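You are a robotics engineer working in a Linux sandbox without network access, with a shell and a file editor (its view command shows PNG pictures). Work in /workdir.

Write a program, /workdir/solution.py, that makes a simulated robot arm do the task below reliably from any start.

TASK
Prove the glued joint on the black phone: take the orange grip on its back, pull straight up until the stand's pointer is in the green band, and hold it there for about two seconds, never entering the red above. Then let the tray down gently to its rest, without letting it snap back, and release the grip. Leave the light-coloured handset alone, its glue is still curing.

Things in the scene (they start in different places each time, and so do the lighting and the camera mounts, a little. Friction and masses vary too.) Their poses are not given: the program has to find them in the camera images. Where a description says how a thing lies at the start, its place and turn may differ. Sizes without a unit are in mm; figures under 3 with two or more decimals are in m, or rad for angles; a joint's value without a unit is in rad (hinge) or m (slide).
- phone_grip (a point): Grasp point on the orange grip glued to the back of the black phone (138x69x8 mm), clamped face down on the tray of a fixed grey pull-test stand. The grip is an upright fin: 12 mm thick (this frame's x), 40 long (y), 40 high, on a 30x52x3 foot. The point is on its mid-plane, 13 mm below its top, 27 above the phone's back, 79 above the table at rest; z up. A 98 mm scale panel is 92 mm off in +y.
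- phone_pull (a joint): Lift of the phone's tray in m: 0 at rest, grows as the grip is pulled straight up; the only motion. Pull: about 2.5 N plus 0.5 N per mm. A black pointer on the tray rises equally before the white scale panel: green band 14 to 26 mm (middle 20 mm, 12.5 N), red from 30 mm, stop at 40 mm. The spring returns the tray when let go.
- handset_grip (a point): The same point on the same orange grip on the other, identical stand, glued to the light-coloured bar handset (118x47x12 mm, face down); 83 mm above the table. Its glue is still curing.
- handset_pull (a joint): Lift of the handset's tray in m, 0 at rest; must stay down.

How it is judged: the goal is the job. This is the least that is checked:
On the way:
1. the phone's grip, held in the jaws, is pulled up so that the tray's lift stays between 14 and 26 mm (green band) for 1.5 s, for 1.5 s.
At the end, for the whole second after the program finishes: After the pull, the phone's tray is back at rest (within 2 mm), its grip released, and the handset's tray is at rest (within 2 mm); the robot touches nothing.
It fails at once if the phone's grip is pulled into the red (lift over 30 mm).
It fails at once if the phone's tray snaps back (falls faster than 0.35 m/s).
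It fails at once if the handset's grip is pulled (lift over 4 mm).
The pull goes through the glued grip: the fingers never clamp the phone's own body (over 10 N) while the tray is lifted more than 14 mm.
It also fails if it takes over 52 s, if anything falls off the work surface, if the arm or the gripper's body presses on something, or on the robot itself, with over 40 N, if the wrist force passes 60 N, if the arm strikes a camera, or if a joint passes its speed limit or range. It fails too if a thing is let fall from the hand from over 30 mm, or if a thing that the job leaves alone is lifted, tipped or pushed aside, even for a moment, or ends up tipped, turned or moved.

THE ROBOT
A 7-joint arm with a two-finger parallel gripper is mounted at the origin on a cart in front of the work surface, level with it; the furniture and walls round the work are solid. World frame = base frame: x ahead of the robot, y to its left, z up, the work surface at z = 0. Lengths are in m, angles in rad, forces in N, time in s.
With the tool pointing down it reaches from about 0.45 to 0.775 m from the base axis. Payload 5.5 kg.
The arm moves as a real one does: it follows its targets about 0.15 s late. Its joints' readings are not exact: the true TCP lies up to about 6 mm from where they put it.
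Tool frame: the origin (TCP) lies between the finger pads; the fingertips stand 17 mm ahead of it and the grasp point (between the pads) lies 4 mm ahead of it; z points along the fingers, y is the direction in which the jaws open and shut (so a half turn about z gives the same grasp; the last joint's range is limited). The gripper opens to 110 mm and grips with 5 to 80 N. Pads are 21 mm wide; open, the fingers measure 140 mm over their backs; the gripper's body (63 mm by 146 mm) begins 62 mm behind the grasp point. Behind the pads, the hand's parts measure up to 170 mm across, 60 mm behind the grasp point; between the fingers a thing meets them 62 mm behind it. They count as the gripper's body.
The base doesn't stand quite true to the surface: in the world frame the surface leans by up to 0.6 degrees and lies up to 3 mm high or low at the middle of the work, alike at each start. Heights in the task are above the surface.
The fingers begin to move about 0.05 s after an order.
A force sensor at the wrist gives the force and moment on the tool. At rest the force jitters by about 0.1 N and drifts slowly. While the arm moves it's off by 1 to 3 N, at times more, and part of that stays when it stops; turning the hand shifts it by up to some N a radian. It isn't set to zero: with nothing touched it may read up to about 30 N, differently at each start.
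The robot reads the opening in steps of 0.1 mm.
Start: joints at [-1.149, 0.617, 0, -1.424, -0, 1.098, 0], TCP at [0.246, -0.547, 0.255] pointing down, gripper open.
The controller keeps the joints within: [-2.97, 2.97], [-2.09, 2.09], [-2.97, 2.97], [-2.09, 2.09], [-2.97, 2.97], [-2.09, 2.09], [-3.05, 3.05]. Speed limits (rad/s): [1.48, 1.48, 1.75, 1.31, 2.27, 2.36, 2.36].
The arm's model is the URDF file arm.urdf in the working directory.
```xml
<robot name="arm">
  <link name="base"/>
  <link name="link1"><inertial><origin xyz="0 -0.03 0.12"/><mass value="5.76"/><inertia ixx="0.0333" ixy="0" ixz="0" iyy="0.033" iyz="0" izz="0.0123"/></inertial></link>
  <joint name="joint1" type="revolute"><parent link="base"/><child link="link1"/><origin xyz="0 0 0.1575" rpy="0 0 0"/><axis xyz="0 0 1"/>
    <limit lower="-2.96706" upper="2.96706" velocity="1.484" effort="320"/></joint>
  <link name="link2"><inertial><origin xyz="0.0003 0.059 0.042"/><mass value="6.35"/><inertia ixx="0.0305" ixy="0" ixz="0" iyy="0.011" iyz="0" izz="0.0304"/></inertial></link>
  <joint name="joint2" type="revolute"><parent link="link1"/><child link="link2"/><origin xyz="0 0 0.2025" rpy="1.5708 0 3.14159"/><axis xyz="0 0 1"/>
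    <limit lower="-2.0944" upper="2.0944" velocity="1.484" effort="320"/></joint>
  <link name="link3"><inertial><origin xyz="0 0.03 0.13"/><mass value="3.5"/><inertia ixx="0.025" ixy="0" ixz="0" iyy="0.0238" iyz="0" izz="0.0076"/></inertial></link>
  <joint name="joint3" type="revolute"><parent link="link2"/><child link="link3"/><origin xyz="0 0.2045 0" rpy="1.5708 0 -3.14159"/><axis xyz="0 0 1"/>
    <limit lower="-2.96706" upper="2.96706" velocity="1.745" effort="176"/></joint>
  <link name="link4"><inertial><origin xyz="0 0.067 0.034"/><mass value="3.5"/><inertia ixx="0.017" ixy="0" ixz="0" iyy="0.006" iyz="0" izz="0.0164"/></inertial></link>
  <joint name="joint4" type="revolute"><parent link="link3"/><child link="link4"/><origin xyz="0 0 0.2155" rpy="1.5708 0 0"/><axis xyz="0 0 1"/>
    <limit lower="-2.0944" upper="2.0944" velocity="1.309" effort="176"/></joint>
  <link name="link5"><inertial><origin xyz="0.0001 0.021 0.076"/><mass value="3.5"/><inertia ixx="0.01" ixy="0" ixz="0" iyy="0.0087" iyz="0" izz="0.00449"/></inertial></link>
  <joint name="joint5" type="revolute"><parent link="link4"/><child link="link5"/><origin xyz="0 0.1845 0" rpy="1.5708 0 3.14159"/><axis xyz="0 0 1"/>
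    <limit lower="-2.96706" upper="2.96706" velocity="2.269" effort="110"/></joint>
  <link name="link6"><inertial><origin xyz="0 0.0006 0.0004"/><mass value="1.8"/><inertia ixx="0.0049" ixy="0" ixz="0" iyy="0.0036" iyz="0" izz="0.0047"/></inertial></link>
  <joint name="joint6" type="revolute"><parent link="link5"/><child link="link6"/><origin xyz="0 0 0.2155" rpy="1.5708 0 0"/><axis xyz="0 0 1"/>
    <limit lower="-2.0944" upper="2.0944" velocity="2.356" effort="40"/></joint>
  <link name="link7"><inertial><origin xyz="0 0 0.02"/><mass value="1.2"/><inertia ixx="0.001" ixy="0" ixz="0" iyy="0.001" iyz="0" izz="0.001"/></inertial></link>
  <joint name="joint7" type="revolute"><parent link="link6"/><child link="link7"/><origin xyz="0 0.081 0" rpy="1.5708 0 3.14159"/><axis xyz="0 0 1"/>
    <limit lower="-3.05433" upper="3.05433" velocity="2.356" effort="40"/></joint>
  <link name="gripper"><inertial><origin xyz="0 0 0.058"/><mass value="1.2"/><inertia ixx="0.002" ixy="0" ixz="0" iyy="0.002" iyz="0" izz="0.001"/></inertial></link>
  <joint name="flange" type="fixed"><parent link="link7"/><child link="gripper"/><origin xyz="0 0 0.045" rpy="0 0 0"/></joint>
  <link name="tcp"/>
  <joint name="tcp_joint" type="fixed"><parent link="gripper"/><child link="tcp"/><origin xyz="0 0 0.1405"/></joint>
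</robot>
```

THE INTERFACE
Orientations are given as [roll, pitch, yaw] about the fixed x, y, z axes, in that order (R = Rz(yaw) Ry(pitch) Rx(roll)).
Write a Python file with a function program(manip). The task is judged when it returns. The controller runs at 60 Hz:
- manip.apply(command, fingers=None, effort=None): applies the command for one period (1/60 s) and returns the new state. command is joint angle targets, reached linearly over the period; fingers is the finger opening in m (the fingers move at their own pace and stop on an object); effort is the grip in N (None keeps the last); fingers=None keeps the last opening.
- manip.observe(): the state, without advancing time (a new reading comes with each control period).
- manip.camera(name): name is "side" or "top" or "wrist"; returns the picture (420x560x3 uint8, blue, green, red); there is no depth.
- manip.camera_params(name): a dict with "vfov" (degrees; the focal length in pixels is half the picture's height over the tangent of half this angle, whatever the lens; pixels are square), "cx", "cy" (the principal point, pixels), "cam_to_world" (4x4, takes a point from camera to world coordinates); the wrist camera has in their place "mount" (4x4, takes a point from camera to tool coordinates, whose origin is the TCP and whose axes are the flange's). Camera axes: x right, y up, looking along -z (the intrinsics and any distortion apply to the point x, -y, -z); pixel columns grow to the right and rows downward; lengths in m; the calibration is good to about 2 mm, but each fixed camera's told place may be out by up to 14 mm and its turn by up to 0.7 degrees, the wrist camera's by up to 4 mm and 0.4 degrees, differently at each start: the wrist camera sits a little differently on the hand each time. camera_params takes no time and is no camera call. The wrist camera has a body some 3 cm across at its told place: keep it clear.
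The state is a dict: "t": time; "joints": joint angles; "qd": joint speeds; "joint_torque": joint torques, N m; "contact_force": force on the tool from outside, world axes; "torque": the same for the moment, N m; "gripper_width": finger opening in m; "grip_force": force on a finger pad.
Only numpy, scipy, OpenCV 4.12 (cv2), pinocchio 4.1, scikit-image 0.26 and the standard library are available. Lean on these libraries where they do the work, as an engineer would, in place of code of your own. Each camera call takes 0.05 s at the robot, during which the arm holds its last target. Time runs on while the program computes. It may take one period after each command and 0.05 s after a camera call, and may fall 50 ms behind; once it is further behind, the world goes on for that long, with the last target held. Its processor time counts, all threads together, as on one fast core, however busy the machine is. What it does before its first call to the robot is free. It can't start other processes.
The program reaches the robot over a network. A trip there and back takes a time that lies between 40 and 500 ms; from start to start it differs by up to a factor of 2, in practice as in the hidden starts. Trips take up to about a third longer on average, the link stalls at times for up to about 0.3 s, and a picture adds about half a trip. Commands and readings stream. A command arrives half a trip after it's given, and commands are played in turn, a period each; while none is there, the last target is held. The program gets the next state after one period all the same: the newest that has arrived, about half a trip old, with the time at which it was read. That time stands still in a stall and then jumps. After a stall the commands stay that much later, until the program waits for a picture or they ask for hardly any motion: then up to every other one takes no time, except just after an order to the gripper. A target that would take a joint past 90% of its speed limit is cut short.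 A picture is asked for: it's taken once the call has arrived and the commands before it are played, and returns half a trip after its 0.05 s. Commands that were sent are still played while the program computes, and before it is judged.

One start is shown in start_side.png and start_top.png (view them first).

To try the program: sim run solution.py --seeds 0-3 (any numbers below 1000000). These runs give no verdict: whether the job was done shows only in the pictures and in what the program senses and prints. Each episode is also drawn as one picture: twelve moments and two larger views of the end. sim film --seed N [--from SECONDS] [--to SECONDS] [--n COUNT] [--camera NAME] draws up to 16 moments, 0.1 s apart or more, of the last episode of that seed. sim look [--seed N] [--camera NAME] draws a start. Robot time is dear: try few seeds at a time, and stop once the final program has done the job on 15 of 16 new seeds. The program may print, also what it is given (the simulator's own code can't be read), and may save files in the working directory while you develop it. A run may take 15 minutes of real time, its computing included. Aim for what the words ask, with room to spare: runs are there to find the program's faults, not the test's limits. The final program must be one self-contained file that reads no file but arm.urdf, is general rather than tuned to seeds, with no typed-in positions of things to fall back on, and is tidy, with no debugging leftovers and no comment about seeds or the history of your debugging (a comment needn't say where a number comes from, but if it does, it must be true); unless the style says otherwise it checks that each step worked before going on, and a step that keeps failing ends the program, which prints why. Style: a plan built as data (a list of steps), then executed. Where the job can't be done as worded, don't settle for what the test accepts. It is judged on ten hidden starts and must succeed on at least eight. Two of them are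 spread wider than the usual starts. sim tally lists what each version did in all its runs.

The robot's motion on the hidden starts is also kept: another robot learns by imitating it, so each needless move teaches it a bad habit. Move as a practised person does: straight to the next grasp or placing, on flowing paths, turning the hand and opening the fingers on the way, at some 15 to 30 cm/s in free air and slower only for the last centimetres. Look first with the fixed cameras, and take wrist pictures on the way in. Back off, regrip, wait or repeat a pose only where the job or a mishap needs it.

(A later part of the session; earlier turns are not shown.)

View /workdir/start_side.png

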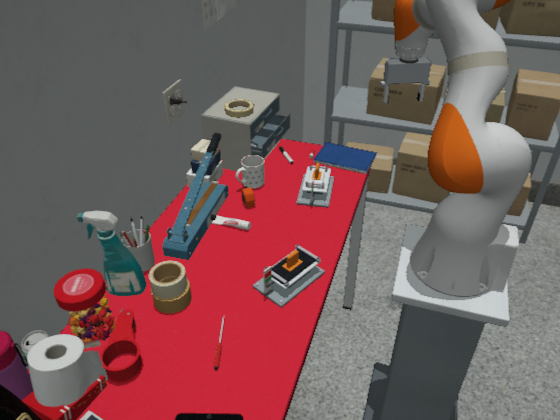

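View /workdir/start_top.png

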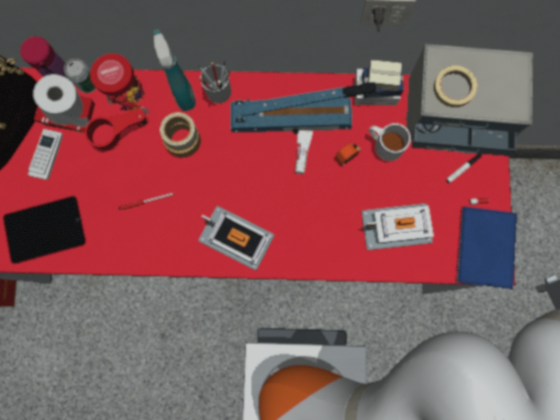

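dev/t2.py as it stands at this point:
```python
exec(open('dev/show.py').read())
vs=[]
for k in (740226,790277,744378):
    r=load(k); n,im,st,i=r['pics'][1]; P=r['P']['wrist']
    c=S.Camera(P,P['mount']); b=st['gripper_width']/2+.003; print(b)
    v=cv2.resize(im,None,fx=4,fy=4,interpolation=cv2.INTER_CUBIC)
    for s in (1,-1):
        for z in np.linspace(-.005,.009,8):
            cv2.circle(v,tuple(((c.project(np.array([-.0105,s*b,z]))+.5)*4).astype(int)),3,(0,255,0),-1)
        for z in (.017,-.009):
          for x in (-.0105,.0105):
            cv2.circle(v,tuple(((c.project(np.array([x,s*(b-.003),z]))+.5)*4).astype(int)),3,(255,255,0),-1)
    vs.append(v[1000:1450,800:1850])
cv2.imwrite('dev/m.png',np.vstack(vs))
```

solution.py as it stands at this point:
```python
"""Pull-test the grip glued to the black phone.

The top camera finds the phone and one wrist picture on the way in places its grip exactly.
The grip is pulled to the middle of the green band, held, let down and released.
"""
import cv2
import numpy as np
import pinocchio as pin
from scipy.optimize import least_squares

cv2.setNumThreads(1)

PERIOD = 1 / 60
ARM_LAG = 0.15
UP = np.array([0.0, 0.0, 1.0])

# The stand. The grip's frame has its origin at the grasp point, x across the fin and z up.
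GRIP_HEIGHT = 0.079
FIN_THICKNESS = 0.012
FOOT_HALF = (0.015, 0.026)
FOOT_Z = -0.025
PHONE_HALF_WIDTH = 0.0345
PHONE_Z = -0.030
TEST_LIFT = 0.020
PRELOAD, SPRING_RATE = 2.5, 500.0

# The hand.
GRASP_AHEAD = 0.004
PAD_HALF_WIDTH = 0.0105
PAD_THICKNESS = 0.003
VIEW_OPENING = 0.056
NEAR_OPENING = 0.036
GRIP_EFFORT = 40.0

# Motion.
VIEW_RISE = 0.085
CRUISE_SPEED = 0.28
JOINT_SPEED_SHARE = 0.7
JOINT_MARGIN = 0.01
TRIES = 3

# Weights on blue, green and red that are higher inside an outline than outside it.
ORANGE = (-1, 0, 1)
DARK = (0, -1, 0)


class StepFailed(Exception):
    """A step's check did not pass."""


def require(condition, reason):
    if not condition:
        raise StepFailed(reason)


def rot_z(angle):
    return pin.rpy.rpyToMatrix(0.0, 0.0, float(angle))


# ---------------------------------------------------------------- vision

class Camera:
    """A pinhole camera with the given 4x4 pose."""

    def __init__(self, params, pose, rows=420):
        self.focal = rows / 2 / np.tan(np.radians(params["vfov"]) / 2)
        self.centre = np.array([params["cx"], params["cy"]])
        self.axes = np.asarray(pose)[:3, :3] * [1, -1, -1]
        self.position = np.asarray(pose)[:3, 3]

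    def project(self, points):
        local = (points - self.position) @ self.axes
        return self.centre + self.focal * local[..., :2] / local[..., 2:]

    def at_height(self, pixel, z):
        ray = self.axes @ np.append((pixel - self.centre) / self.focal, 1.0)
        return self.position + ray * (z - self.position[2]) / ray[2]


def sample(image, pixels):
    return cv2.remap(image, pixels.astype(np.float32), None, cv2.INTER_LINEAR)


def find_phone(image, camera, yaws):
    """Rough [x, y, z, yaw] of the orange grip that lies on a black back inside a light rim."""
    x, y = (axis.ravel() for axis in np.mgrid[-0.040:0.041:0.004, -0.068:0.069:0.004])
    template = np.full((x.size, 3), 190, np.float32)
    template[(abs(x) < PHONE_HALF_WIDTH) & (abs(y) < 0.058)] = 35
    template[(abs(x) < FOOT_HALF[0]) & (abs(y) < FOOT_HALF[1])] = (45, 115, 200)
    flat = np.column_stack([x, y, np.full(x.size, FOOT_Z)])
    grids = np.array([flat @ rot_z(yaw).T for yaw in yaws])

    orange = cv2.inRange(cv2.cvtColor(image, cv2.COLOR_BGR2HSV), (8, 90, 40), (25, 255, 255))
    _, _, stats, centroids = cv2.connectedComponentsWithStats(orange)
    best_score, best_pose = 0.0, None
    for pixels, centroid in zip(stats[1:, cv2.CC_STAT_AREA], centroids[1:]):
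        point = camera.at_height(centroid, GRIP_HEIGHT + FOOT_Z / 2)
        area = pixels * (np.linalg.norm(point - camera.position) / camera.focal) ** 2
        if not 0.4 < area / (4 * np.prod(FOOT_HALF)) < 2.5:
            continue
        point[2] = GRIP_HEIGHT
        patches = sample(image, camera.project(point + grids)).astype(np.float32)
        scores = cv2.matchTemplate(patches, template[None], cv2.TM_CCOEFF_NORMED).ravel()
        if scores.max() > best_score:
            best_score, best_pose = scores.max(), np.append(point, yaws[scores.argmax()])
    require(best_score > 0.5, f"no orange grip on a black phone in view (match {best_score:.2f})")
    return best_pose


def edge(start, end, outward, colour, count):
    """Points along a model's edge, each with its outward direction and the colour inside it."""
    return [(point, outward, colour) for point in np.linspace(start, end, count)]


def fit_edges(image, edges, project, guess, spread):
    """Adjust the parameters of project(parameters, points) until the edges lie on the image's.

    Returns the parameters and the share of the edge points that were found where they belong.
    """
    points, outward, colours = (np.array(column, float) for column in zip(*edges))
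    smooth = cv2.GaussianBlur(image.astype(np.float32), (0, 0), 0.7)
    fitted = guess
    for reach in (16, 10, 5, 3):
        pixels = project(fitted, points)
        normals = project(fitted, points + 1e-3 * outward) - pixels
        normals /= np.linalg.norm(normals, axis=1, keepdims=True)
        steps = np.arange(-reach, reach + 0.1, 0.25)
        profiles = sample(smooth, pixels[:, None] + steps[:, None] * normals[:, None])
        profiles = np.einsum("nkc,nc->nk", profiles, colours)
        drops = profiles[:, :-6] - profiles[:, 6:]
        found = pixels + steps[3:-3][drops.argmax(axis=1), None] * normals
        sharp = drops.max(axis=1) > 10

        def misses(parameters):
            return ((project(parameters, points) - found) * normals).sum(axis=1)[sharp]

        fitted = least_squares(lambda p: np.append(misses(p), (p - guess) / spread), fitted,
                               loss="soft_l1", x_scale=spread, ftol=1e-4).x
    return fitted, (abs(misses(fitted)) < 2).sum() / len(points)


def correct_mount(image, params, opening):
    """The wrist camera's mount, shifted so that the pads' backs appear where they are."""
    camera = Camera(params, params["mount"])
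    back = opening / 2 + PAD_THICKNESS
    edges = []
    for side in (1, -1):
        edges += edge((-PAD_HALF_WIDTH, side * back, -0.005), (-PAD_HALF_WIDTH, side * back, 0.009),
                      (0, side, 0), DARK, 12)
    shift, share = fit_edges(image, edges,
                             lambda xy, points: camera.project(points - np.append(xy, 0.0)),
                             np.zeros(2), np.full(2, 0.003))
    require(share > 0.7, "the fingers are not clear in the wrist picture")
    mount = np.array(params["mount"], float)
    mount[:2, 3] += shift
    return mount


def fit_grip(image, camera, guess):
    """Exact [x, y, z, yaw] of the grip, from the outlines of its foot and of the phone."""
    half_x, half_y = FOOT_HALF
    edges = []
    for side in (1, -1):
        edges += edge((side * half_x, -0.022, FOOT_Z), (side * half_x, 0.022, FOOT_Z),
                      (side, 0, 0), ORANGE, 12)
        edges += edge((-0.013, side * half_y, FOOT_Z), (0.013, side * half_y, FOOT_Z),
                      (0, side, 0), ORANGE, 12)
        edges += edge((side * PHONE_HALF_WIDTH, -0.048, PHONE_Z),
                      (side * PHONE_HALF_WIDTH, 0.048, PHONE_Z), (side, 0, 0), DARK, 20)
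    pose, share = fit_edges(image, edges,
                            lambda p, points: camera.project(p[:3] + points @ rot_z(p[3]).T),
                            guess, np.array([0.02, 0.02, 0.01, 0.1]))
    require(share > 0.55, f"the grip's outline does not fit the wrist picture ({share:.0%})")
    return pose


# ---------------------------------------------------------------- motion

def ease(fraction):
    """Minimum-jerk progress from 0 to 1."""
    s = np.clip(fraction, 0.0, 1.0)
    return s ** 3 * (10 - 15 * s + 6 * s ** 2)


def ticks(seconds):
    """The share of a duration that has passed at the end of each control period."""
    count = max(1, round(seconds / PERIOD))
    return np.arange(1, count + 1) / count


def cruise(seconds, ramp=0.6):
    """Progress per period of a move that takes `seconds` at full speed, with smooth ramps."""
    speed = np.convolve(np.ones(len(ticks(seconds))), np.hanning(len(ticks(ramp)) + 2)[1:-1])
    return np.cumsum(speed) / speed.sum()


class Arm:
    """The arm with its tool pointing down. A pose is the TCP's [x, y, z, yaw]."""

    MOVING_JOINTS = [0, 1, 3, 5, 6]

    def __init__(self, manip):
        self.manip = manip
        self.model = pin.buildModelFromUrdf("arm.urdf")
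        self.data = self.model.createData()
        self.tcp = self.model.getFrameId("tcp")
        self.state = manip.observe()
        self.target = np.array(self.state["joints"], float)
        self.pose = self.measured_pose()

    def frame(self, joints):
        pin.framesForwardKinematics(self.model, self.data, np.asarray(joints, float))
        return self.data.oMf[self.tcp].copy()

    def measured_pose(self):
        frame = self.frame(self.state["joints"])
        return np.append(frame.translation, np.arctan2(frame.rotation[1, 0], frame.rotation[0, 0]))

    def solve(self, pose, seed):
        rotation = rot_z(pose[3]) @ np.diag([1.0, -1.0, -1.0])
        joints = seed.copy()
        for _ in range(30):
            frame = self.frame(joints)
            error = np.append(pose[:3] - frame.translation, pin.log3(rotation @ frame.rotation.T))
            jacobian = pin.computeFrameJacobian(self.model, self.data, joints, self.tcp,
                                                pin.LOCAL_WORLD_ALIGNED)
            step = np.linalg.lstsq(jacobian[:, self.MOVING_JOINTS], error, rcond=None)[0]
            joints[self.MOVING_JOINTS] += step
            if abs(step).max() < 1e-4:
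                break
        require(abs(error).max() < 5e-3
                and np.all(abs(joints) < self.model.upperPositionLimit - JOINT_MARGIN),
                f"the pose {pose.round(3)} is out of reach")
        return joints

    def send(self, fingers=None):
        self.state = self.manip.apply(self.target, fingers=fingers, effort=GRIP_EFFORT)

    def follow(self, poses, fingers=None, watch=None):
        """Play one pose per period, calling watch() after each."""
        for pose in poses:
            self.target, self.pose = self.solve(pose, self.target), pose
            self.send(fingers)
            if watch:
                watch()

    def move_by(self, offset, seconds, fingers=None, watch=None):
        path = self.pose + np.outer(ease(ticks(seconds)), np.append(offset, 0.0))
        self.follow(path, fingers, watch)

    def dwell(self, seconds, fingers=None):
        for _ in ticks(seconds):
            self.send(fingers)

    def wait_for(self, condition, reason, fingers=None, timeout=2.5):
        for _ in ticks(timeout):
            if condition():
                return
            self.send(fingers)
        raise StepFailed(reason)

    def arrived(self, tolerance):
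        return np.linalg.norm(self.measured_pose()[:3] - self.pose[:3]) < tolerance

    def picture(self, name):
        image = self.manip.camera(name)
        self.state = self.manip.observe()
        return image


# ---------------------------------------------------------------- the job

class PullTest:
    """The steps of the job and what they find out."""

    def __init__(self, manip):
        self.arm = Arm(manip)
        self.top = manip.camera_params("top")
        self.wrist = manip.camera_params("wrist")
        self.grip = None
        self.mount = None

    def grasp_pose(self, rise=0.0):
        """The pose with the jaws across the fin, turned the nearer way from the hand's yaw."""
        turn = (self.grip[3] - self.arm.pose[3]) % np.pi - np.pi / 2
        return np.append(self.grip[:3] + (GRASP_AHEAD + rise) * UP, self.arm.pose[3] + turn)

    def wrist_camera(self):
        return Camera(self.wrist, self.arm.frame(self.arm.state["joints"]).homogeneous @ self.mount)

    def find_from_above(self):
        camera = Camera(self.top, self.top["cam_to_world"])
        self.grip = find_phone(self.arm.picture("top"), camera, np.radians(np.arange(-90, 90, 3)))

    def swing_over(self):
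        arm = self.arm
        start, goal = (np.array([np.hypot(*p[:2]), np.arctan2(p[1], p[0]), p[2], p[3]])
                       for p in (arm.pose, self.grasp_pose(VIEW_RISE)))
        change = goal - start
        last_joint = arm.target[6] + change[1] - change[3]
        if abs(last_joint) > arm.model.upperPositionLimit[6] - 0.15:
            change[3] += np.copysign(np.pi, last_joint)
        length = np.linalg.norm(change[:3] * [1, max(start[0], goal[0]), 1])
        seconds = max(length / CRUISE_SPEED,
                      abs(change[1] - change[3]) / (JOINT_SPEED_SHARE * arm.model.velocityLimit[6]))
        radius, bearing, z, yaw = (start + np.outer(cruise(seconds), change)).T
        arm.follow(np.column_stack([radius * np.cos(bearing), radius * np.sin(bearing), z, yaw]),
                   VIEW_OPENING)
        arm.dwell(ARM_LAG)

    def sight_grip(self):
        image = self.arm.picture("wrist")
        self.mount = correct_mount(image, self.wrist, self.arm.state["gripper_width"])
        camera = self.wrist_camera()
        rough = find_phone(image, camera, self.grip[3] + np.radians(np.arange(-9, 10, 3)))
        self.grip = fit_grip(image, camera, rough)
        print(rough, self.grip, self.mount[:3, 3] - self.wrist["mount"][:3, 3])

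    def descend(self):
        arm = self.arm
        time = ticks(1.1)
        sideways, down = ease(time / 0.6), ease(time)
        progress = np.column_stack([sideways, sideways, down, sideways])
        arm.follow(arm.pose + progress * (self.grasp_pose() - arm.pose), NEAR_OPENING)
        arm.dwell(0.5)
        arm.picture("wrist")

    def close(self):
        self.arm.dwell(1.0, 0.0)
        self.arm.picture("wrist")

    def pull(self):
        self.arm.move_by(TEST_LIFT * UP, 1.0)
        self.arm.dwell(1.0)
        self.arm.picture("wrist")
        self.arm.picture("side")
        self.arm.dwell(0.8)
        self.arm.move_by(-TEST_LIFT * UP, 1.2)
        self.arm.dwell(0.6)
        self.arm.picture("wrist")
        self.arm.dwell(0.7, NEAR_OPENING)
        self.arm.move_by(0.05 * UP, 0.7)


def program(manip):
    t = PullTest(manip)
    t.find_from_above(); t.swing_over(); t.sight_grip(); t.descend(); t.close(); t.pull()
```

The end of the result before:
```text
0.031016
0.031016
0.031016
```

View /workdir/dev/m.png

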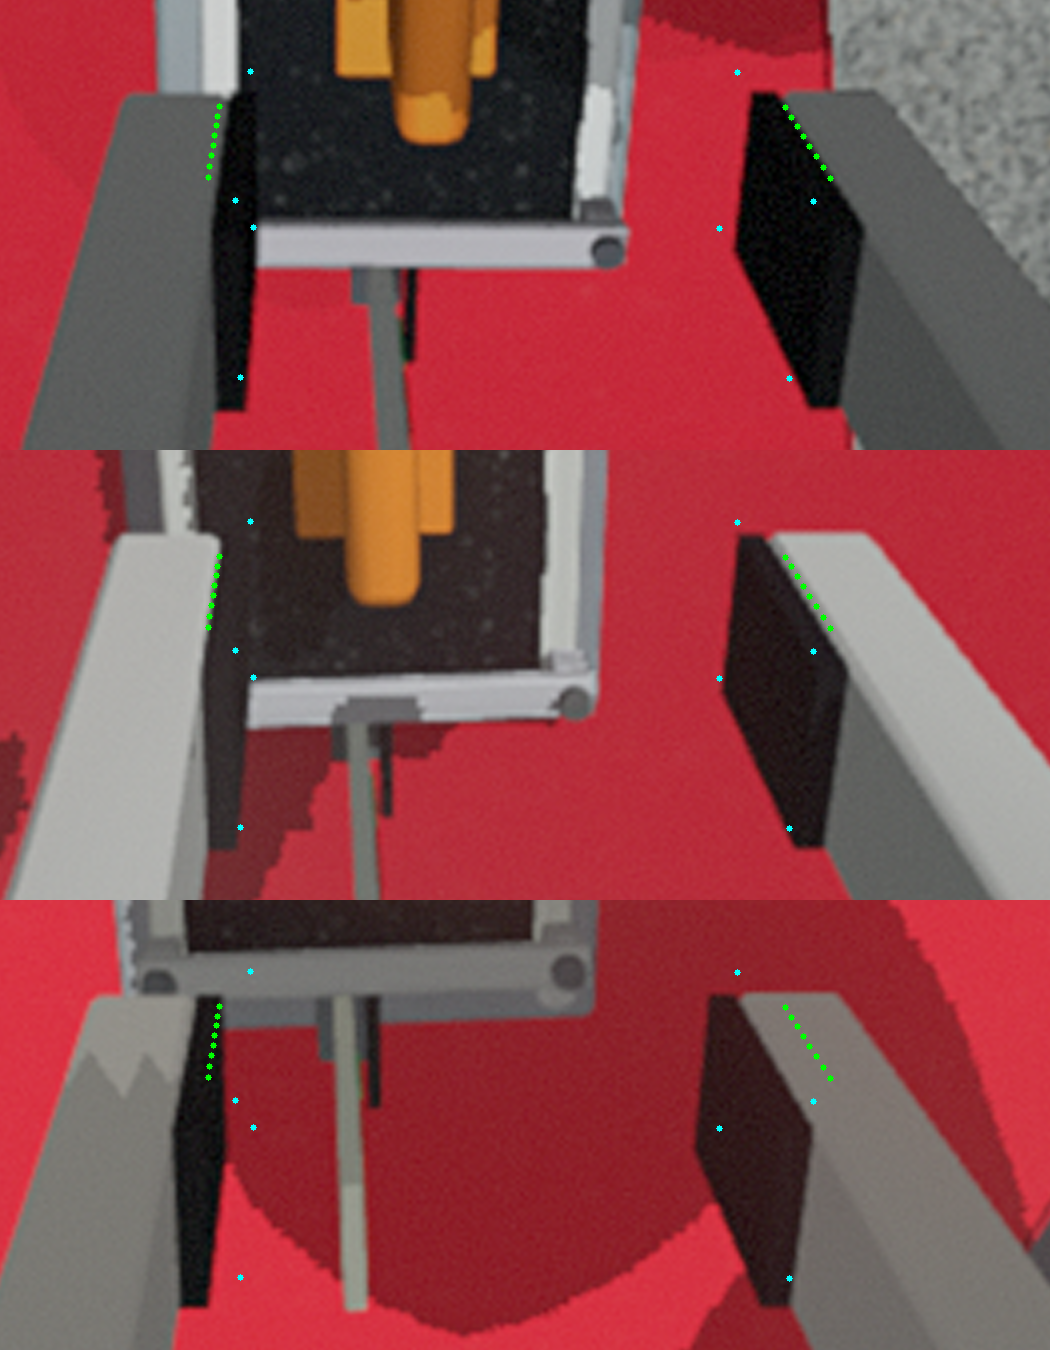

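```bash
cd /workdir; python3 - <<'E'
s=open('solution.py').read()
def rep(a,b):
    global s
    assert s.count(a)==1,a
    s=s.replace(a,b)
rep('''    """Points along a model's edge, each with its outward direction and the colour inside it."""
    return [(point, outward, colour) for point in np.linspace(start, end, count)]''',
'''    """Points of a model's edge, with the directions along and out of it and the colour inside."""
    along = np.subtract(end, start) / np.linalg.norm(np.subtract(end, start))
    return [(point, along, outward, colour) for point in np.linspace(start, end, count)]''')
rep("points, outward, colours = (","points, along, outward, colours = (")
rep('''        normals = project(fitted, points + 1e-3 * outward) - pixels
        normals /= np.linalg.norm(normals, axis=1, keepdims=True)
''','''        normals = (project(fitted, points + 1e-3 * along) - pixels)[:, ::-1] * [1, -1]
        normals *= np.sum(normals * (project(fitted, points + 1e-3 * outward) - pixels),
                          axis=1, keepdims=True)
        normals /= np.linalg.norm(normals, axis=1, keepdims=True)
''')
rep("side * back, -0.005), (-PAD_HALF_WIDTH, side * back, 0.009)","side * back, -0.007), (-PAD_HALF_WIDTH, side * back, 0.006)")
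rep("import cv2\n","from collections import deque, namedtuple\n\nimport cv2\n")
rep('''TEST_LIFT = 0.020
PRELOAD, SPRING_RATE = 2.5, 500.0
''','''GREEN_BAND = (0.014, 0.026)
TEST_LIFT = 0.020
HOLD_TIME = 2.0
PRELOAD, SPRING_RATE = 2.5, 500.0
PULL_TOLERANCE = 4.5
''')
rep("NEAR_OPENING = 0.036\n","NEAR_OPENING = 0.026\nCLEAR_OPENING = 0.036\n")
rep("CRUISE_SPEED = 0.28\n","CLEAR_RISE = 0.045\nCRUISE_SPEED = 0.28\n")
a=s.index("    def send(self"); 
s=s[:a]+'''    def send(self, fingers=None):
        self.state = self.manip.apply(self.target, fingers=fingers, effort=GRIP_EFFORT)

    def follow(self, poses, fingers=None):
        """Play one pose per period; fingers is one opening, or one for each pose."""
        for pose, opening in zip(poses, np.broadcast_to(fingers, len(poses))):
            self.target, self.pose = self.solve(pose, self.target), pose
            self.send(opening)

    def glide(self, goal, seconds, sideways_share=1.0, fingers=None):
        """Move to a pose, finishing all but the vertical motion in the given share of the time."""
        sideways, vertical = ease(ticks(seconds) / sideways_share), ease(ticks(seconds))
        progress = np.column_stack([sideways, sideways, vertical, sideways])
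        self.follow(self.pose + progress * (goal - self.pose), fingers)

    def wait_for(self, condition, reason, timeout=3.0):
        for _ in ticks(timeout):
            if condition():
                return
            self.send()
        raise StepFailed(reason)

    def deflection(self):
        """The measured pose less the commanded one."""
        offset = self.measured_pose() - self.pose
        offset[3] = (offset[3] + np.pi) % (2 * np.pi) - np.pi
        return offset

    def picture(self, name):
        image = self.manip.camera(name)
        self.state = self.manip.observe()
        return image


# ---------------------------------------------------------------- the job

class PullTest:
    """The actions of the job and what they find out. Each raises StepFailed if its check fails."""

    def __init__(self, manip):
        self.arm = Arm(manip)
        self.top = manip.camera_params("top")
        self.wrist = manip.camera_params("wrist")
        self.grip = None        # [x, y, z, yaw] of the phone's grip
        self.rest = None        # the hand's pose on the fin with the tray down; None if let go
        self.free_force = None  # the force sensor's reading with nothing touched

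    def grasp_pose(self, rise=0.0):
        """The pose with the jaws across the fin, turned the nearer way from the hand's yaw."""
        turn = (self.grip[3] - self.arm.pose[3]) % np.pi - np.pi / 2
        return np.append(self.grip[:3] + (GRASP_AHEAD + rise) * UP[:3], self.arm.pose[3] + turn)

    def lift(self):
        return self.arm.measured_pose()[2] - self.rest[2]

    def load(self):
        return self.arm.state["contact_force"] - self.free_force

    def holding(self):
        state = self.arm.state
        return (abs(state["gripper_width"] - FIN_THICKNESS) < 0.003
                and state["grip_force"] > 0.9 * GRIP_EFFORT)

    def in_green(self):
        return self.holding() and GREEN_BAND[0] < self.lift() < GREEN_BAND[1]

    def find_from_above(self):
        camera = Camera(self.top, self.top["cam_to_world"])
        self.grip = find_phone(self.arm.picture("top"), camera, np.radians(np.arange(-90, 90, 3)))

    def swing_over(self):
        """Arc round the base to a point above the grip, turning the hand on the way."""
        arm = self.arm
        start, goal = (np.array([np.hypot(*p[:2]), np.arctan2(p[1], p[0]), p[2], p[3]])
                       for p in (arm.pose, self.grasp_pose(VIEW_RISE)))
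        change = goal - start
        last_joint = arm.target[6] + change[1] - change[3]
        if abs(last_joint) > arm.model.upperPositionLimit[6] - 0.15:
            change[3] += np.copysign(np.pi, last_joint)
        length = np.linalg.norm(change[:3] * [1, max(start[0], goal[0]), 1])
        seconds = max(length / CRUISE_SPEED,
                      abs(change[1] - change[3]) / (JOINT_SPEED_SHARE * arm.model.velocityLimit[6]))
        progress = np.append(cruise(seconds), np.ones(len(ticks(ARM_LAG))))
        radius, bearing, z, yaw = (start + np.outer(progress, change)).T
        arm.follow(np.column_stack([radius * np.cos(bearing), radius * np.sin(bearing), z, yaw]),
                   VIEW_OPENING)

    def sight_grip(self):
        arm = self.arm
        image = arm.picture("wrist")
        require(np.linalg.norm(arm.deflection()[:3]) < 0.003, "the hand is not at its viewpoint")
        mount = correct_mount(image, self.wrist, arm.state["gripper_width"])
        camera = Camera(self.wrist, arm.frame(arm.state["joints"]).homogeneous @ mount)
        self.grip = find_phone(image, camera, self.grip[3] + np.radians(np.arange(-9, 10, 3)))
        self.grip = fit_grip(image, camera, self.grip)
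        self.free_force = np.array(arm.state["contact_force"])

    def grasp(self):
        """Come down over the fin as the jaws narrow, and close them softly on it."""
        arm = self.arm
        seconds = 1.0
        narrowing = VIEW_OPENING + (NEAR_OPENING - VIEW_OPENING) * ticks(seconds) ** 2
        arm.glide(self.grasp_pose(), seconds, sideways_share=0.6, fingers=narrowing)
        self.rest = arm.pose
        untouched = deque([self.free_force], maxlen=4)

        def gripped():
            if arm.state["grip_force"] < 0.5 and arm.state["gripper_width"] > 1.4 * FIN_THICKNESS:
                untouched.append(arm.state["contact_force"])
            return self.holding()

        for opening in NEAR_OPENING * (1 - ticks(0.8)):
            arm.send(opening)
            gripped()
        arm.wait_for(gripped, "the jaws did not close on the fin")
        self.free_force = np.mean(untouched, axis=0)
        # The stand is fixed, so the closed jaws draw the arm onto the fin's true line.
        require(np.linalg.norm(arm.deflection()[:3]) < 0.003, "the hand is straining at the stand")
        self.rest = arm.pose + arm.deflection()

    def pull(self):
        self.arm.glide(self.rest + TEST_LIFT * UP, 1.0, sideways_share=0.25)
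        self.arm.wait_for(self.in_green, "the tray did not reach the green band")

    def hold(self):
        """Hold by the robot's clock; the spring's pull shows that the tray came up too."""
        arm = self.arm
        until = arm.state["t"] + HOLD_TIME
        arm.wait_for(lambda: arm.state["t"] >= until or not self.in_green(),
                     "the readings have stopped", timeout=HOLD_TIME + 3)
        require(self.in_green(), "the tray did not stay in the green band")
        lift, pull = self.lift(), -self.load()[2]
        print(f"held at {lift * 1000:.1f} mm with a pull of {pull:.1f} N")
        require(abs(pull - PRELOAD - SPRING_RATE * lift) < PULL_TOLERANCE,
                "the pull does not match the lift: the grip has slipped or its glue has failed")

    def let_down(self):
        self.arm.glide(self.rest, 1.2)
        self.arm.wait_for(lambda: self.lift() < 0.0005, "the tray did not come down to its rest")

    def release(self):
        arm = self.arm
        arm.send(CLEAR_OPENING)
        arm.wait_for(lambda: arm.state["gripper_width"] > NEAR_OPENING, "the jaws did not open")
        self.rest = None

    def withdraw(self):
        arm = self.arm
        arm.glide(self.grasp_pose(CLEAR_RISE), 0.6)
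        arm.wait_for(lambda: np.linalg.norm(arm.deflection()[:3]) < 0.003
                     and np.linalg.norm(self.load()) < 6, "the hand did not come clear")

    def let_go(self):
        """After a failure, leave the tray down and the hand clear of the stand."""
        if self.rest is not None:
            self.let_down()
            self.release()
            self.withdraw()


# A step is tried once if `before_retry` is None; otherwise those actions lead to a new try.
Step = namedtuple("Step", "name action before_retry", defaults=[None])

PLAN = [
    Step("find the black phone", PullTest.find_from_above, []),
    Step("swing over its grip", PullTest.swing_over),
    Step("sight the grip", PullTest.sight_grip, [PullTest.swing_over]),
    Step("grasp the fin", PullTest.grasp,
         [PullTest.release, PullTest.withdraw, PullTest.swing_over, PullTest.sight_grip]),
    Step("pull into the green band", PullTest.pull),
    Step("hold", PullTest.hold),
    Step("let the tray down", PullTest.let_down),
    Step("release the grip", PullTest.release, []),
    Step("withdraw", PullTest.withdraw),
]


def run_step(job, step):
    """Carry out one step; say whether it worked."""
    for attempt in range(1 if step.before_retry is None else TRIES):
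        try:
            for action in (step.before_retry if attempt else []):
                action(job)
            step.action(job)
            return True
        except StepFailed as failure:
            print(f"could not {step.name}: {failure}")
    return False


def program(manip):
    job = PullTest(manip)
    for step in PLAN:
        if not run_step(job, step):
            run_step(job, Step("let go safely", PullTest.let_go))
            print(f"stopped at the step '{step.name}'")
            return
    print("pull test done")
'''
rep("UP = np.array([0.0, 0.0, 1.0])","UP = np.array([0.0, 0.0, 1.0, 0.0])")
open('solution.py','w').write(s)
E
cat > dev/t3.py <<'E'
exec(open('dev/show.py').read())
import glob,time
def ana(r,idx,mount=None):
    P=r['P']; cam=S.Camera(P['top'],P['top']['cam_to_world'])
    g=S.find_phone(r['pics'][0][1],cam,np.radians(np.arange(-90,90,3)))
    n,im,st,i=r['pics'][idx]
    if mount is None: mount=S.correct_mount(im,P['wrist'],st['gripper_width'])
    c=S.Camera(P['wrist'],arm.frame(st['joints']).homogeneous@mount)
    g1=S.find_phone(im,c,g[3]+np.radians(np.arange(-9,10,3))); g2=S.fit_grip(im,c,g1)
    return g,g1,g2,mount
if __name__=='__main__':
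  u=np.array([1e3,1e3,1e3,57.3])
  for k in (740226,790277,744378):
    r=load(k); g,g1,g2,m=ana(r,1); print(k,g*u,g1*u,g2*u,(m-r['P']['wrist']['mount'])[:3,3]*1e3)
  for i in (2,):
    n,im,st,_=r['pics'][i]; c=S.Camera(r['P']['wrist'],arm.frame(st['joints']).homogeneous@m); print(S.fit_grip(im,c,g2)*u)
  T=arm.frame(r['pics'][3][2]['joints']); print('true lateral err',(g2[:3]-T.translation)@T.rotation*1e3)
E
python3 dev/t3.py
```

```text
740226 [409.91 248.59  79.    -9.  ] [415.41 258.82  79.    -9.  ] [415.59 260.17  82.19  -9.65] [-1.03  0.87  0.  ]
790277 [ 541.26 -200.33   79.      3.  ] [ 551.4  -186.42   79.      6.  ] [ 551.67 -185.01   82.17    5.26] [-0.84 -0.16  0.  ]
744378 [ 532.83 -217.19   79.     21.  ] [ 553.87 -239.47   79.     24.  ] [ 553.15 -237.37   80.45   23.12] [-2.56 -3.07  0.  ]
[ 551.88 -238.19   81.33   22.92]
true lateral err [7.72 1.76 3.93]
```

```bash
cd /workdir; python3 - <<'E'
s=open('solution.py').read()
def rep(a,b):
    global s
    assert s.count(a)==1,a
    s=s.replace(a,b)
rep("GRIP_EFFORT = 40.0\n","TOUCH_EFFORT = 8.0\nGRIP_EFFORT = 40.0\n")
rep("VIEW_RISE = 0.085","VIEW_RISE = 0.075")
rep('''    def send(self, fingers=None):
        self.state = self.manip.apply(self.target, fingers=fingers, effort=GRIP_EFFORT)
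''','''    def send(self, fingers=None, effort=None):
        self.state = self.manip.apply(self.target, fingers=fingers, effort=effort)
''')
a=s.index("        def gripped():"); b=s.index("    def hold(self)")
s=s[:a]+'''        def touching():
            if arm.state["grip_force"] < 0.5 and arm.state["gripper_width"] > 1.4 * FIN_THICKNESS:
                untouched.append(arm.state["contact_force"])
            widths.append(arm.state["gripper_width"])
            return arm.state["grip_force"] > 0.7 * TOUCH_EFFORT and np.ptp(widths) < 0.0003

        for opening in NEAR_OPENING * (1 - ticks(0.6)):
            arm.send(opening, TOUCH_EFFORT)
            touching()
        arm.wait_for(touching, "the jaws did not meet the fin")
        self.free_force = np.mean(untouched, axis=0)

        # The stand is fixed: if the hand is off centre, the first pad to touch draws the arm
        # towards the fin, and the other pad stays short of it by twice the remaining error.
        gap = arm.state["gripper_width"] - FIN_THICKNESS
        require(-0.003 < gap < 0.010, "what is between the jaws is not the fin")
        drawn = arm.deflection()
        require(np.linalg.norm(drawn[:3]) < 0.003, "the hand is pressing on the stand")
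        jaw_axis = np.array([np.sin(arm.pose[3]), -np.cos(arm.pose[3]), 0.0, 0.0])
        self.rest = arm.pose + drawn + jaw_axis * np.sign(drawn @ jaw_axis) * max(gap, 0.0) / 2

    def pull(self):
        arm = self.arm
        arm.glide(self.rest, 0.2)
        for effort in TOUCH_EFFORT + (GRIP_EFFORT - TOUCH_EFFORT) * ticks(0.1):
            arm.send(effort=effort)
        arm.glide(self.rest + TEST_LIFT * UP, 1.0)
        arm.wait_for(self.in_green, "the tray did not reach the green band")

'''+s[b:]
rep("        untouched = deque([self.free_force], maxlen=4)\n","        untouched, widths = deque([self.free_force], maxlen=4), deque(maxlen=4)\n")
open('solution.py','w').write(s)
E
cat solution.py dev/rec.py > dev/run.py; sim run dev/run.py --seeds 1,6,20
```

```text
seed 1: ran (11.33 s, 0.06 s of it while the program computed)
  peaks (forces smoothed over 0.04 s; joint_speed as a share of its limit): {'wrist_N': 19.32, 'joint_speed': 0.31}
  printed:
    held at 19.6 mm with a pull of 12.3 N
    pull test done
    dev/r_744378.pkl
seed 6: ran (13.49 s, 0.07 s of it while the program computed)
  peaks (forces smoothed over 0.04 s; joint_speed as a share of its limit): {'wrist_N': 12.48, 'joint_speed': 0.31}
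  printed:
    held at 19.7 mm with a pull of 12.6 N
    pull test done
    dev/r_740226.pkl
seed 20: ran (11.48 s, 0.06 s of it while the program computed)
  peaks (forces smoothed over 0.04 s; joint_speed as a share of its limit): {'wrist_N': 20.24, 'joint_speed': 0.31}
  printed:
    held at 19.6 mm with a pull of 12.5 N
    pull test done
    dev/r_790277.pkl
seed 1 drawn, picture: /workdir/pics/film_10_1.png
seed 6 drawn, picture: /workdir/pics/film_10_6.png
seed 20 drawn, picture: /workdir/pics/film_10_20.png
3 run
```

```bash
cd /workdir; python3 -c "
exec(open('dev/show.py').read())
r=load(744378); trace(r,r['pics'][1][3]+54,4)
r=load(790277); trace(dict(log=r['log'][:r['pics'][1][3]+170]),r['pics'][1][3]+70,4)
"; sim film --seed 6 --from 6 --to 12 --n 6 --camera side
```

View /workdir/pics/film_10_20.png

```text
198 3.67 cmd z 84.78 z 99.72 err [  0.23  -0.08 -14.94] F [ 0.3  -0.39  1.69] 0.03079166666666667 w 40.1 g 0.0
202 3.74 cmd z 84.40 z 93.79 err [ 0.13 -0.07 -9.39] F [-0.14  0.94  0.84] 0.026991666666666667 w 37.1 g 0.0
206 3.81 cmd z 84.40 z 89.53 err [ 0.1  -0.07 -5.13] F [-0.12  0.14  0.9 ] 0.02383333333333333 w 33.7 g 0.0
210 3.88 cmd z 84.40 z 86.88 err [ 0.09 -0.06 -2.48] F [ 0.46 -0.15  1.2 ] 0.020944444444444443 w 30.2 g 0.0
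214 3.93 cmd z 84.40 z 85.64 err [ 0.06 -0.05 -1.23] F [ 0.41 -0.49  1.07] 0.018055555555555554 w 26.9 g 0.0
218 4.01 cmd z 84.40 z 84.89 err [ 0.03 -0.03 -0.49] F [ 0.42 -0.04  0.33] 0.015166666666666663 w 23.5 g 0.0
222 4.08 cmd z 84.40 z 84.60 err [ 0.02 -0.01 -0.19] F [ 0.13 -0.01 -0.1 ] 0.012277777777777776 w 20.1 g 0.0
226 4.15 cmd z 84.40 z 84.49 err [ 0.01 -0.01 -0.09] F [ 0.07  0.09 -0.08] 0.00938888888888889 w 17.2 g 0.0
230 4.20 cmd z 84.40 z 84.42 err [ 0.02 -0.27 -0.02] F [ -0.13 -14.08  -7.29] 0.0065 w 15.1 g 6.9
234 4.27 cmd z 84.40 z 84.38 err [-0.01 -1.04  0.02] F [  2.23 -16.03 -10.93] 0.0036111111111111096 w 13.5 g 7.9
238 4.34 cmd z 84.40 z 84.38 err [-0.02 -1.11  0.02] F [  2.44 -15.83 -10.68] 0.0007222222222222225 w 13.4 g 7.9
242 4.41 cmd z 84.40 z 84.38 err [-0.01 -0.92  0.02] F [  2.48 -15.91 -10.89] None w 13.4 g 7.9
246 4.47 cmd z 84.39 z 84.38 err [-0.01  0.07  0.01] F [  2.51 -15.83 -10.81] None w 13.4 g 7.9
250 4.54 cmd z 84.38 z 84.38 err [0.   0.67 0.  ] F [  2.47 -15.73 -10.84] None w 13.4 g 7.9
254 4.61 cmd z 84.38 z 84.38 err [0.   0.43 0.  ] F [  2.33 -15.42 -10.96] None w 12.9 g 7.9
258 4.66 cmd z 84.38 z 84.38 err [-0.01  0.03  0.  ] F [  2.65 -11.13  -9.63] None w 12.3 g 7.9
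262 4.75 cmd z 84.49 z 84.41 err [ 0.   -0.05  0.07] F [ 2.37 -5.59 -5.08] None w 11.9 g 39.8
266 4.81 cmd z 84.92 z 84.42 err [ 0.01 -0.08  0.5 ] F [ 1.99 -4.4  -4.02] None w 11.9 g 39.8
270 4.88 cmd z 85.81 z 84.43 err [ 0.01 -0.1   1.39] F [ 1.63 -3.28 -2.61] None w 11.9 g 39.8
274 4.93 cmd z 87.22 z 84.47 err [ 0.03 -0.12  2.75] F [ 0.67 -2.27  2.33] None w 11.9 g 39.8
278 5.02 cmd z 89.09 z 84.82 err [ 0.05 -0.14  4.27] F [ 0.09 -2.04  2.83] None w 11.9 g 39.8
282 5.07 cmd z 91.32 z 85.34 err [ 0.05 -0.15  5.98] F [ 0.14 -2.04  3.25] None w 11.9 g 39.8
286 5.14 cmd z 93.76 z 86.59 err [ 0.05 -0.16  7.17] F [-0.25 -1.54  3.79] None w 11.9 g 39.8
290 5.21 cmd z 96.25 z 88.16 err [ 0.06 -0.17  8.09] F [ 0.04 -1.45  4.89] None w 11.9 g 39.8
294 5.28 cmd z 98.60 z 90.35 err [ 0.07 -0.19  8.25] F [-0.34 -2.05  6.36] None w 11.9 g 39.8
298 5.34 cmd z 100.67 z 92.28 err [ 0.07 -0.21  8.39] F [-0.42 -2.22  6.85] None w 11.9 g 39.8
302 5.41 cmd z 102.31 z 94.60 err [ 0.08 -0.23  7.72] F [-0.53 -2.23  8.57] None w 11.9 g 39.8
306 5.48 cmd z 103.47 z 97.14 err [ 0.09 -0.25  6.32] F [-0.37 -1.81  9.02] None w 11.9 g 39.8
310 5.53 cmd z 104.12 z 98.46 err [ 0.09 -0.26  5.66] F [-0.83 -1.53  9.22] None w 11.9 g 39.8
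314 5.62 cmd z 104.36 z 100.91 err [ 0.11 -0.28  3.45] F [-0.2  -1.86 10.89] None w 11.9 g 39.8
318 5.68 cmd z 104.38 z 102.21 err [ 0.1  -0.29  2.17] F [-0.68 -1.79 11.71] None w 11.9 g 39.8
322 5.73 cmd z 104.38 z 102.90 err [ 0.11 -0.3   1.48] F [-0.47 -1.83 11.75] None w 11.9 g 39.8
326 5.81 cmd z 104.38 z 103.51 err [ 0.11 -0.3   0.87] F [-1.05 -1.93 12.05] None w 11.9 g 39.8
330 5.88 cmd z 104.38 z 103.78 err [ 0.12 -0.31  0.61] F [-1.1  -1.71 12.23] None w 11.9 g 39.8
334 5.94 cmd z 104.38 z 103.87 err [ 0.12 -0.31  0.51] F [-1.09 -1.71 12.22] None w 11.9 g 39.8
338 6.01 cmd z 104.38 z 103.92 err [ 0.12 -0.31  0.46] F [-1.16 -1.63 12.35] None w 11.9 g 39.8
342 6.07 cmd z 104.38 z 103.94 err [ 0.12 -0.31  0.45] F [-1.22 -1.63 12.36] None w 11.9 g 39.8
346 6.15 cmd z 104.38 z 103.95 err [ 0.12 -0.31  0.43] F [-1.19 -1.63 12.31] None w 11.9 g 39.8
350 6.21 cmd z 104.38 z 103.96 err [ 0.12 -0.31  0.43] F [-1.24 -1.58 12.28] None w 11.9 g 39.8
354 6.28 cmd z 104.38 z 103.96 err [ 0.12 -0.31  0.43] F [-1.23 -1.63 12.22] None w 11.9 g 39.8
358 6.34 cmd z 104.38 z 103.96 err [ 0.12 -0.31  0.43] F [-1.09 -1.67 12.31] None w 11.9 g 39.8
362 6.42 cmd z 104.38 z 103.96 err [ 0.12 -0.31  0.43] F [-1.27 -1.62 12.32] None w 11.9 g 39.8
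366 6.47 cmd z 104.38 z 103.96 err [ 0.12 -0.31  0.43] F [-1.22 -1.52 12.25] None w 11.9 g 39.8
370 6.54 cmd z 104.38 z 103.95 err [ 0.12 -0.31  0.43] F [-1.14 -1.71 12.32] None w 11.9 g 39.8
374 6.61 cmd z 104.38 z 103.96 err [ 0.12 -0.31  0.43] F [-1.18 -1.6  12.31] None w 11.9 g 39.8
378 6.67 cmd z 104.38 z 103.96 err [ 0.12 -0.31  0.43] F [-1.29 -1.62 12.4 ] None w 11.9 g 39.8
382 6.74 cmd z 104.38 z 103.96 err [ 0.12 -0.31  0.43] F [-1.22 -1.64 12.29] None w 11.9 g 39.8
386 6.81 cmd z 104.38 z 103.96 err [ 0.12 -0.31  0.42] F [-1.15 -1.54 12.37] None w 11.9 g 39.8
390 6.88 cmd z 104.38 z 103.96 err [ 0.12 -0.31  0.43] F [-1.13 -1.64 12.3 ] None w 11.9 g 39.8
394 6.94 cmd z 104.38 z 103.96 err [ 0.12 -0.31  0.42] F [-1.18 -1.54 12.35] None w 11.9 g 39.8
398 7.00 cmd z 104.38 z 103.96 err [ 0.11 -0.31  0.42] F [-1.17 -1.65 12.29] None w 11.9 g 39.8
402 7.08 cmd z 104.38 z 103.96 err [ 0.12 -0.31  0.43] F [-1.15 -1.63 12.2 ] None w 11.9 g 39.8
406 7.14 cmd z 104.38 z 103.96 err [ 0.12 -0.31  0.43] F [-1.27 -1.61 12.3 ] None w 11.9 g 39.8
410 7.20 cmd z 104.38 z 103.96 err [ 0.12 -0.31  0.43] F [-1.25 -1.69 12.29] None w 11.9 g 39.8
414 7.28 cmd z 104.38 z 103.96 err [ 0.12 -0.31  0.43] F [-1.24 -1.53 12.32] None w 11.9 g 39.8
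418 7.35 cmd z 104.38 z 103.96 err [ 0.12 -0.31  0.43] F [-1.32 -1.74 12.35] None w 11.9 g 39.8
422 7.40 cmd z 104.38 z 103.96 err [ 0.12 -0.31  0.43] F [-1.24 -1.54 12.33] None w 11.9 g 39.8
426 7.47 cmd z 104.38 z 103.96 err [ 0.12 -0.31  0.43] F [-1.2  -1.61 12.21] None w 11.9 g 39.8
430 7.54 cmd z 104.38 z 103.96 err [ 0.12 -0.31  0.43] F [-1.25 -1.67 12.34] None w 11.9 g 39.8
434 7.60 cmd z 104.38 z 103.96 err [ 0.12 -0.31  0.42] F [-1.2  -1.58 12.26] None w 11.9 g 39.8
438 7.67 cmd z 104.38 z 103.96 err [ 0.12 -0.31  0.43] F [-1.21 -1.65 12.29] None w 11.9 g 39.8
442 7.74 cmd z 104.32 z 103.96 err [ 0.12 -0.31  0.36] F [-1.24 -1.61 12.21] None w 11.9 g 39.8
446 7.82 cmd z 104.06 z 103.95 err [ 0.12 -0.31  0.11] F [-1.22 -1.67 12.14] None w 11.9 g 39.8
450 7.88 cmd z 103.50 z 103.95 err [ 0.11 -0.31 -0.45] F [-1.13 -1.67 11.89] None w 11.9 g 39.8
454 7.93 cmd z 102.60 z 103.89 err [ 0.1  -0.29 -1.3 ] F [-1.33 -1.57 11.64] None w 11.9 g 39.8
458 8.01 cmd z 101.34 z 103.65 err [ 0.09 -0.28 -2.31] F [-1.05 -1.64 11.29] None w 11.9 g 39.8
462 8.07 cmd z 99.77 z 103.17 err [ 0.09 -0.28 -3.41] F [-0.86 -1.81 11.01] None w 11.9 g 39.8
466 8.14 cmd z 97.94 z 102.40 err [ 0.09 -0.27 -4.46] F [-1.12 -1.46 10.52] None w 11.9 g 39.8
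470 8.20 cmd z 95.94 z 101.46 err [ 0.08 -0.27 -5.52] F [-0.5  -1.15 10.61] None w 11.9 g 39.8
474 8.28 cmd z 93.86 z 99.72 err [ 0.08 -0.25 -5.86] F [-0.39 -1.85  9.17] None w 11.9 g 39.8
478 8.34 cmd z 91.81 z 98.27 err [ 0.07 -0.24 -6.46] F [-1.22 -1.67  8.84] None w 11.9 g 39.8
482 8.41 cmd z 89.89 z 96.43 err [ 0.06 -0.22 -6.55] F [-1.04 -1.14  7.44] None w 11.9 g 39.8
486 8.47 cmd z 88.18 z 94.49 err [ 0.06 -0.2  -6.31] F [-0.49 -1.24  7.64] None w 11.9 g 39.8
490 8.53 cmd z 86.76 z 92.77 err [ 0.05 -0.19 -6.01] F [-0.2  -1.74  6.21] None w 11.9 g 39.8
494 8.61 cmd z 85.67 z 90.65 err [ 0.04 -0.17 -4.97] F [ 0.19 -1.28  5.52] None w 11.9 g 39.8
498 8.68 cmd z 84.94 z 88.97 err [ 0.04 -0.16 -4.02] F [-0.2  -1.7   4.85] None w 11.9 g 39.8
502 8.74 cmd z 84.54 z 87.54 err [ 0.03 -0.15 -3.  ] F [-0.41 -1.57  4.06] None w 11.9 g 39.8
506 8.81 cmd z 84.40 z 86.37 err [ 0.03 -0.14 -1.97] F [-0.21 -1.2   3.15] None w 11.9 g 39.8
510 8.88 cmd z 84.38 z 85.48 err [ 0.03 -0.13 -1.1 ] F [-0.08 -1.65  2.64] None w 11.9 g 39.8
514 8.94 cmd z 84.38 z 84.89 err [ 0.02 -0.12 -0.51] F [ 0.2  -1.83  2.63] None w 11.9 g 39.8
518 9.01 cmd z 84.38 z 84.57 err [ 0.02 -0.12 -0.18] F [ 0.24 -1.79  2.47] None w 11.9 g 39.8
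522 9.07 cmd z 84.38 z 84.43 err [ 0.02 -0.12 -0.05] F [ 0.91 -2.41 -1.26] None w 11.9 g 39.8
526 9.14 cmd z 84.38 z 84.42 err [-0.   -0.07 -0.04] F [-0.01  0.29 -0.22] None w 18.8 g 0.0
530 9.21 cmd z 84.45 z 84.41 err [-0.   -0.01  0.04] F [ 0.09 -0.04 -0.24] None w 31.6 g 0.0
534 9.28 cmd z 85.98 z 84.39 err [ 0.   -0.06  1.59] F [ 0.15  0.01 -0.1 ] None w 34.9 g 0.0
538 9.34 cmd z 90.46 z 84.40 err [ 0.   -0.24  6.06] F [ 0.07 -0.11 -0.08] None w 35.7 g 0.0
542 9.41 cmd z 97.82 z 84.64 err [ 0.03 -0.55 13.18] F [0.33 0.01 0.58] None w 35.9 g 0.0
546 9.47 cmd z 106.89 z 86.01 err [ 0.08 -0.87 20.88] F [ 0.11 -0.29  1.31] None w 35.9 g 0.0
550 9.54 cmd z 115.97 z 89.45 err [ 0.1  -1.13 26.52] F [0.44 0.02 0.96] None w 35.9 g 0.0
554 9.61 cmd z 123.33 z 95.22 err [ 0.07 -1.19 28.1 ] F [ 0.73 -0.4   1.  ] None w 36.0 g 0.0
558 9.68 cmd z 127.80 z 102.77 err [ 0.02 -1.02 25.04] F [-0.46  0.49  0.76] None w 36.0 g 0.0
562 9.74 cmd z 129.33 z 110.90 err [-0.06 -0.69 18.43] F [-0.45  0.59 -1.09] None w 36.0 g 0.0
566 9.81 cmd z 129.40 z 118.23 err [-0.12 -0.35 11.17] F [-1.02  0.54 -2.4 ] None w 36.0 g 0.0
570 9.88 cmd z 129.40 z 123.62 err [-0.14 -0.11  5.78] F [-0.4   0.3  -1.84] None w 36.0 g 0.0
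574 9.94 cmd z 129.40 z 126.74 err [-0.12  0.01  2.66] F [ 0.06  0.02 -0.49] None w 36.0 g 0.0
218 4.08 cmd z 85.83 z 87.17 err [ 0.02 -0.07 -1.34] F [0.31 0.94 0.5 ] 0.018055555555555554 w 27.4 g 0.0
222 4.17 cmd z 85.83 z 86.30 err [ 0.01 -0.04 -0.48] F [-0.06  0.73  0.42] 0.015166666666666663 w 23.5 g 0.0
226 4.22 cmd z 85.83 z 86.06 err [ 0.01 -0.02 -0.23] F [0.07 0.83 0.06] 0.012277777777777776 w 20.8 g 0.0
230 4.29 cmd z 85.83 z 85.93 err [ 0.   -0.01 -0.1 ] F [ 0.17  0.59 -0.01] 0.00938888888888889 w 17.9 g 0.0
234 4.36 cmd z 85.83 z 85.86 err [ 0.01 -0.09 -0.04] F [ 0.06 -9.48 -4.37] 0.0065 w 15.0 g 5.3
238 4.43 cmd z 85.83 z 85.77 err [-0.01 -0.97  0.05] F [  1.46 -15.39 -12.93] 0.0036111111111111096 w 13.2 g 7.9
242 4.50 cmd z 85.83 z 85.77 err [-0.01 -1.03  0.05] F [  1.34 -15.11 -12.71] 0.0007222222222222225 w 13.0 g 7.9
246 4.55 cmd z 85.82 z 85.78 err [-0.01 -0.88  0.04] F [  1.39 -15.28 -12.73] None w 13.0 g 7.9
250 4.63 cmd z 85.79 z 85.78 err [-0.   -0.04  0.01] F [  1.35 -15.24 -12.71] None w 13.0 g 7.9
254 4.70 cmd z 85.77 z 85.77 err [-0.01  0.47 -0.  ] F [  1.29 -15.01 -12.86] None w 13.0 g 7.9
258 4.77 cmd z 85.77 z 85.77 err [-0.06  0.25  0.  ] F [  0.64 -14.84 -12.89] None w 12.6 g 7.9
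262 4.83 cmd z 85.77 z 85.79 err [-0.06 -0.01 -0.02] F [ 0.89 -9.34 -9.43] None w 12.3 g 13.2
266 4.89 cmd z 85.87 z 85.81 err [-0.06 -0.06  0.07] F [ 0.85 -6.14 -6.22] None w 12.1 g 29.1
270 4.96 cmd z 86.30 z 85.81 err [-0.05 -0.09  0.49] F [ 0.74 -4.49 -4.74] None w 12.1 g 39.7
274 5.03 cmd z 87.20 z 85.82 err [-0.06 -0.1   1.38] F [ 0.49 -3.47 -3.72] None w 12.1 g 39.7
278 5.10 cmd z 88.61 z 85.87 err [-0.04 -0.14  2.74] F [-0.04 -1.7   1.91] None w 12.1 g 39.7
282 5.16 cmd z 90.48 z 86.04 err [-0.04 -0.16  4.44] F [-0.23 -0.97  2.88] None w 12.1 g 39.7
286 5.23 cmd z 92.70 z 86.74 err [-0.04 -0.16  5.97] F [-0.31 -1.28  2.7 ] None w 12.1 g 39.7
290 5.30 cmd z 95.15 z 87.82 err [-0.03 -0.17  7.33] F [-0.97 -1.06  3.34] None w 12.1 g 39.7
294 5.37 cmd z 97.64 z 89.33 err [-0.03 -0.19  8.3 ] F [-1.2  -1.45  4.92] None w 12.1 g 39.7
298 5.42 cmd z 99.99 z 90.98 err [-0.03 -0.2   9.01] F [-0.46 -1.79  5.76] None w 12.1 g 39.7
302 5.49 cmd z 102.06 z 93.12 err [-0.03 -0.22  8.94] F [-0.75 -1.74  6.61] None w 12.1 g 39.7
306 5.57 cmd z 103.70 z 95.71 err [-0.03 -0.25  7.99] F [-0.78 -1.38  7.34] None w 12.1 g 39.7
310 5.63 cmd z 104.85 z 98.00 err [-0.03 -0.27  6.85] F [-0.9  -1.14  8.38] None w 12.1 g 39.7
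314 5.69 cmd z 105.51 z 99.87 err [-0.03 -0.28  5.64] F [-0.98 -1.98  9.15] None w 12.1 g 39.7
picture: /workdir/pics/part_0_6.png
```

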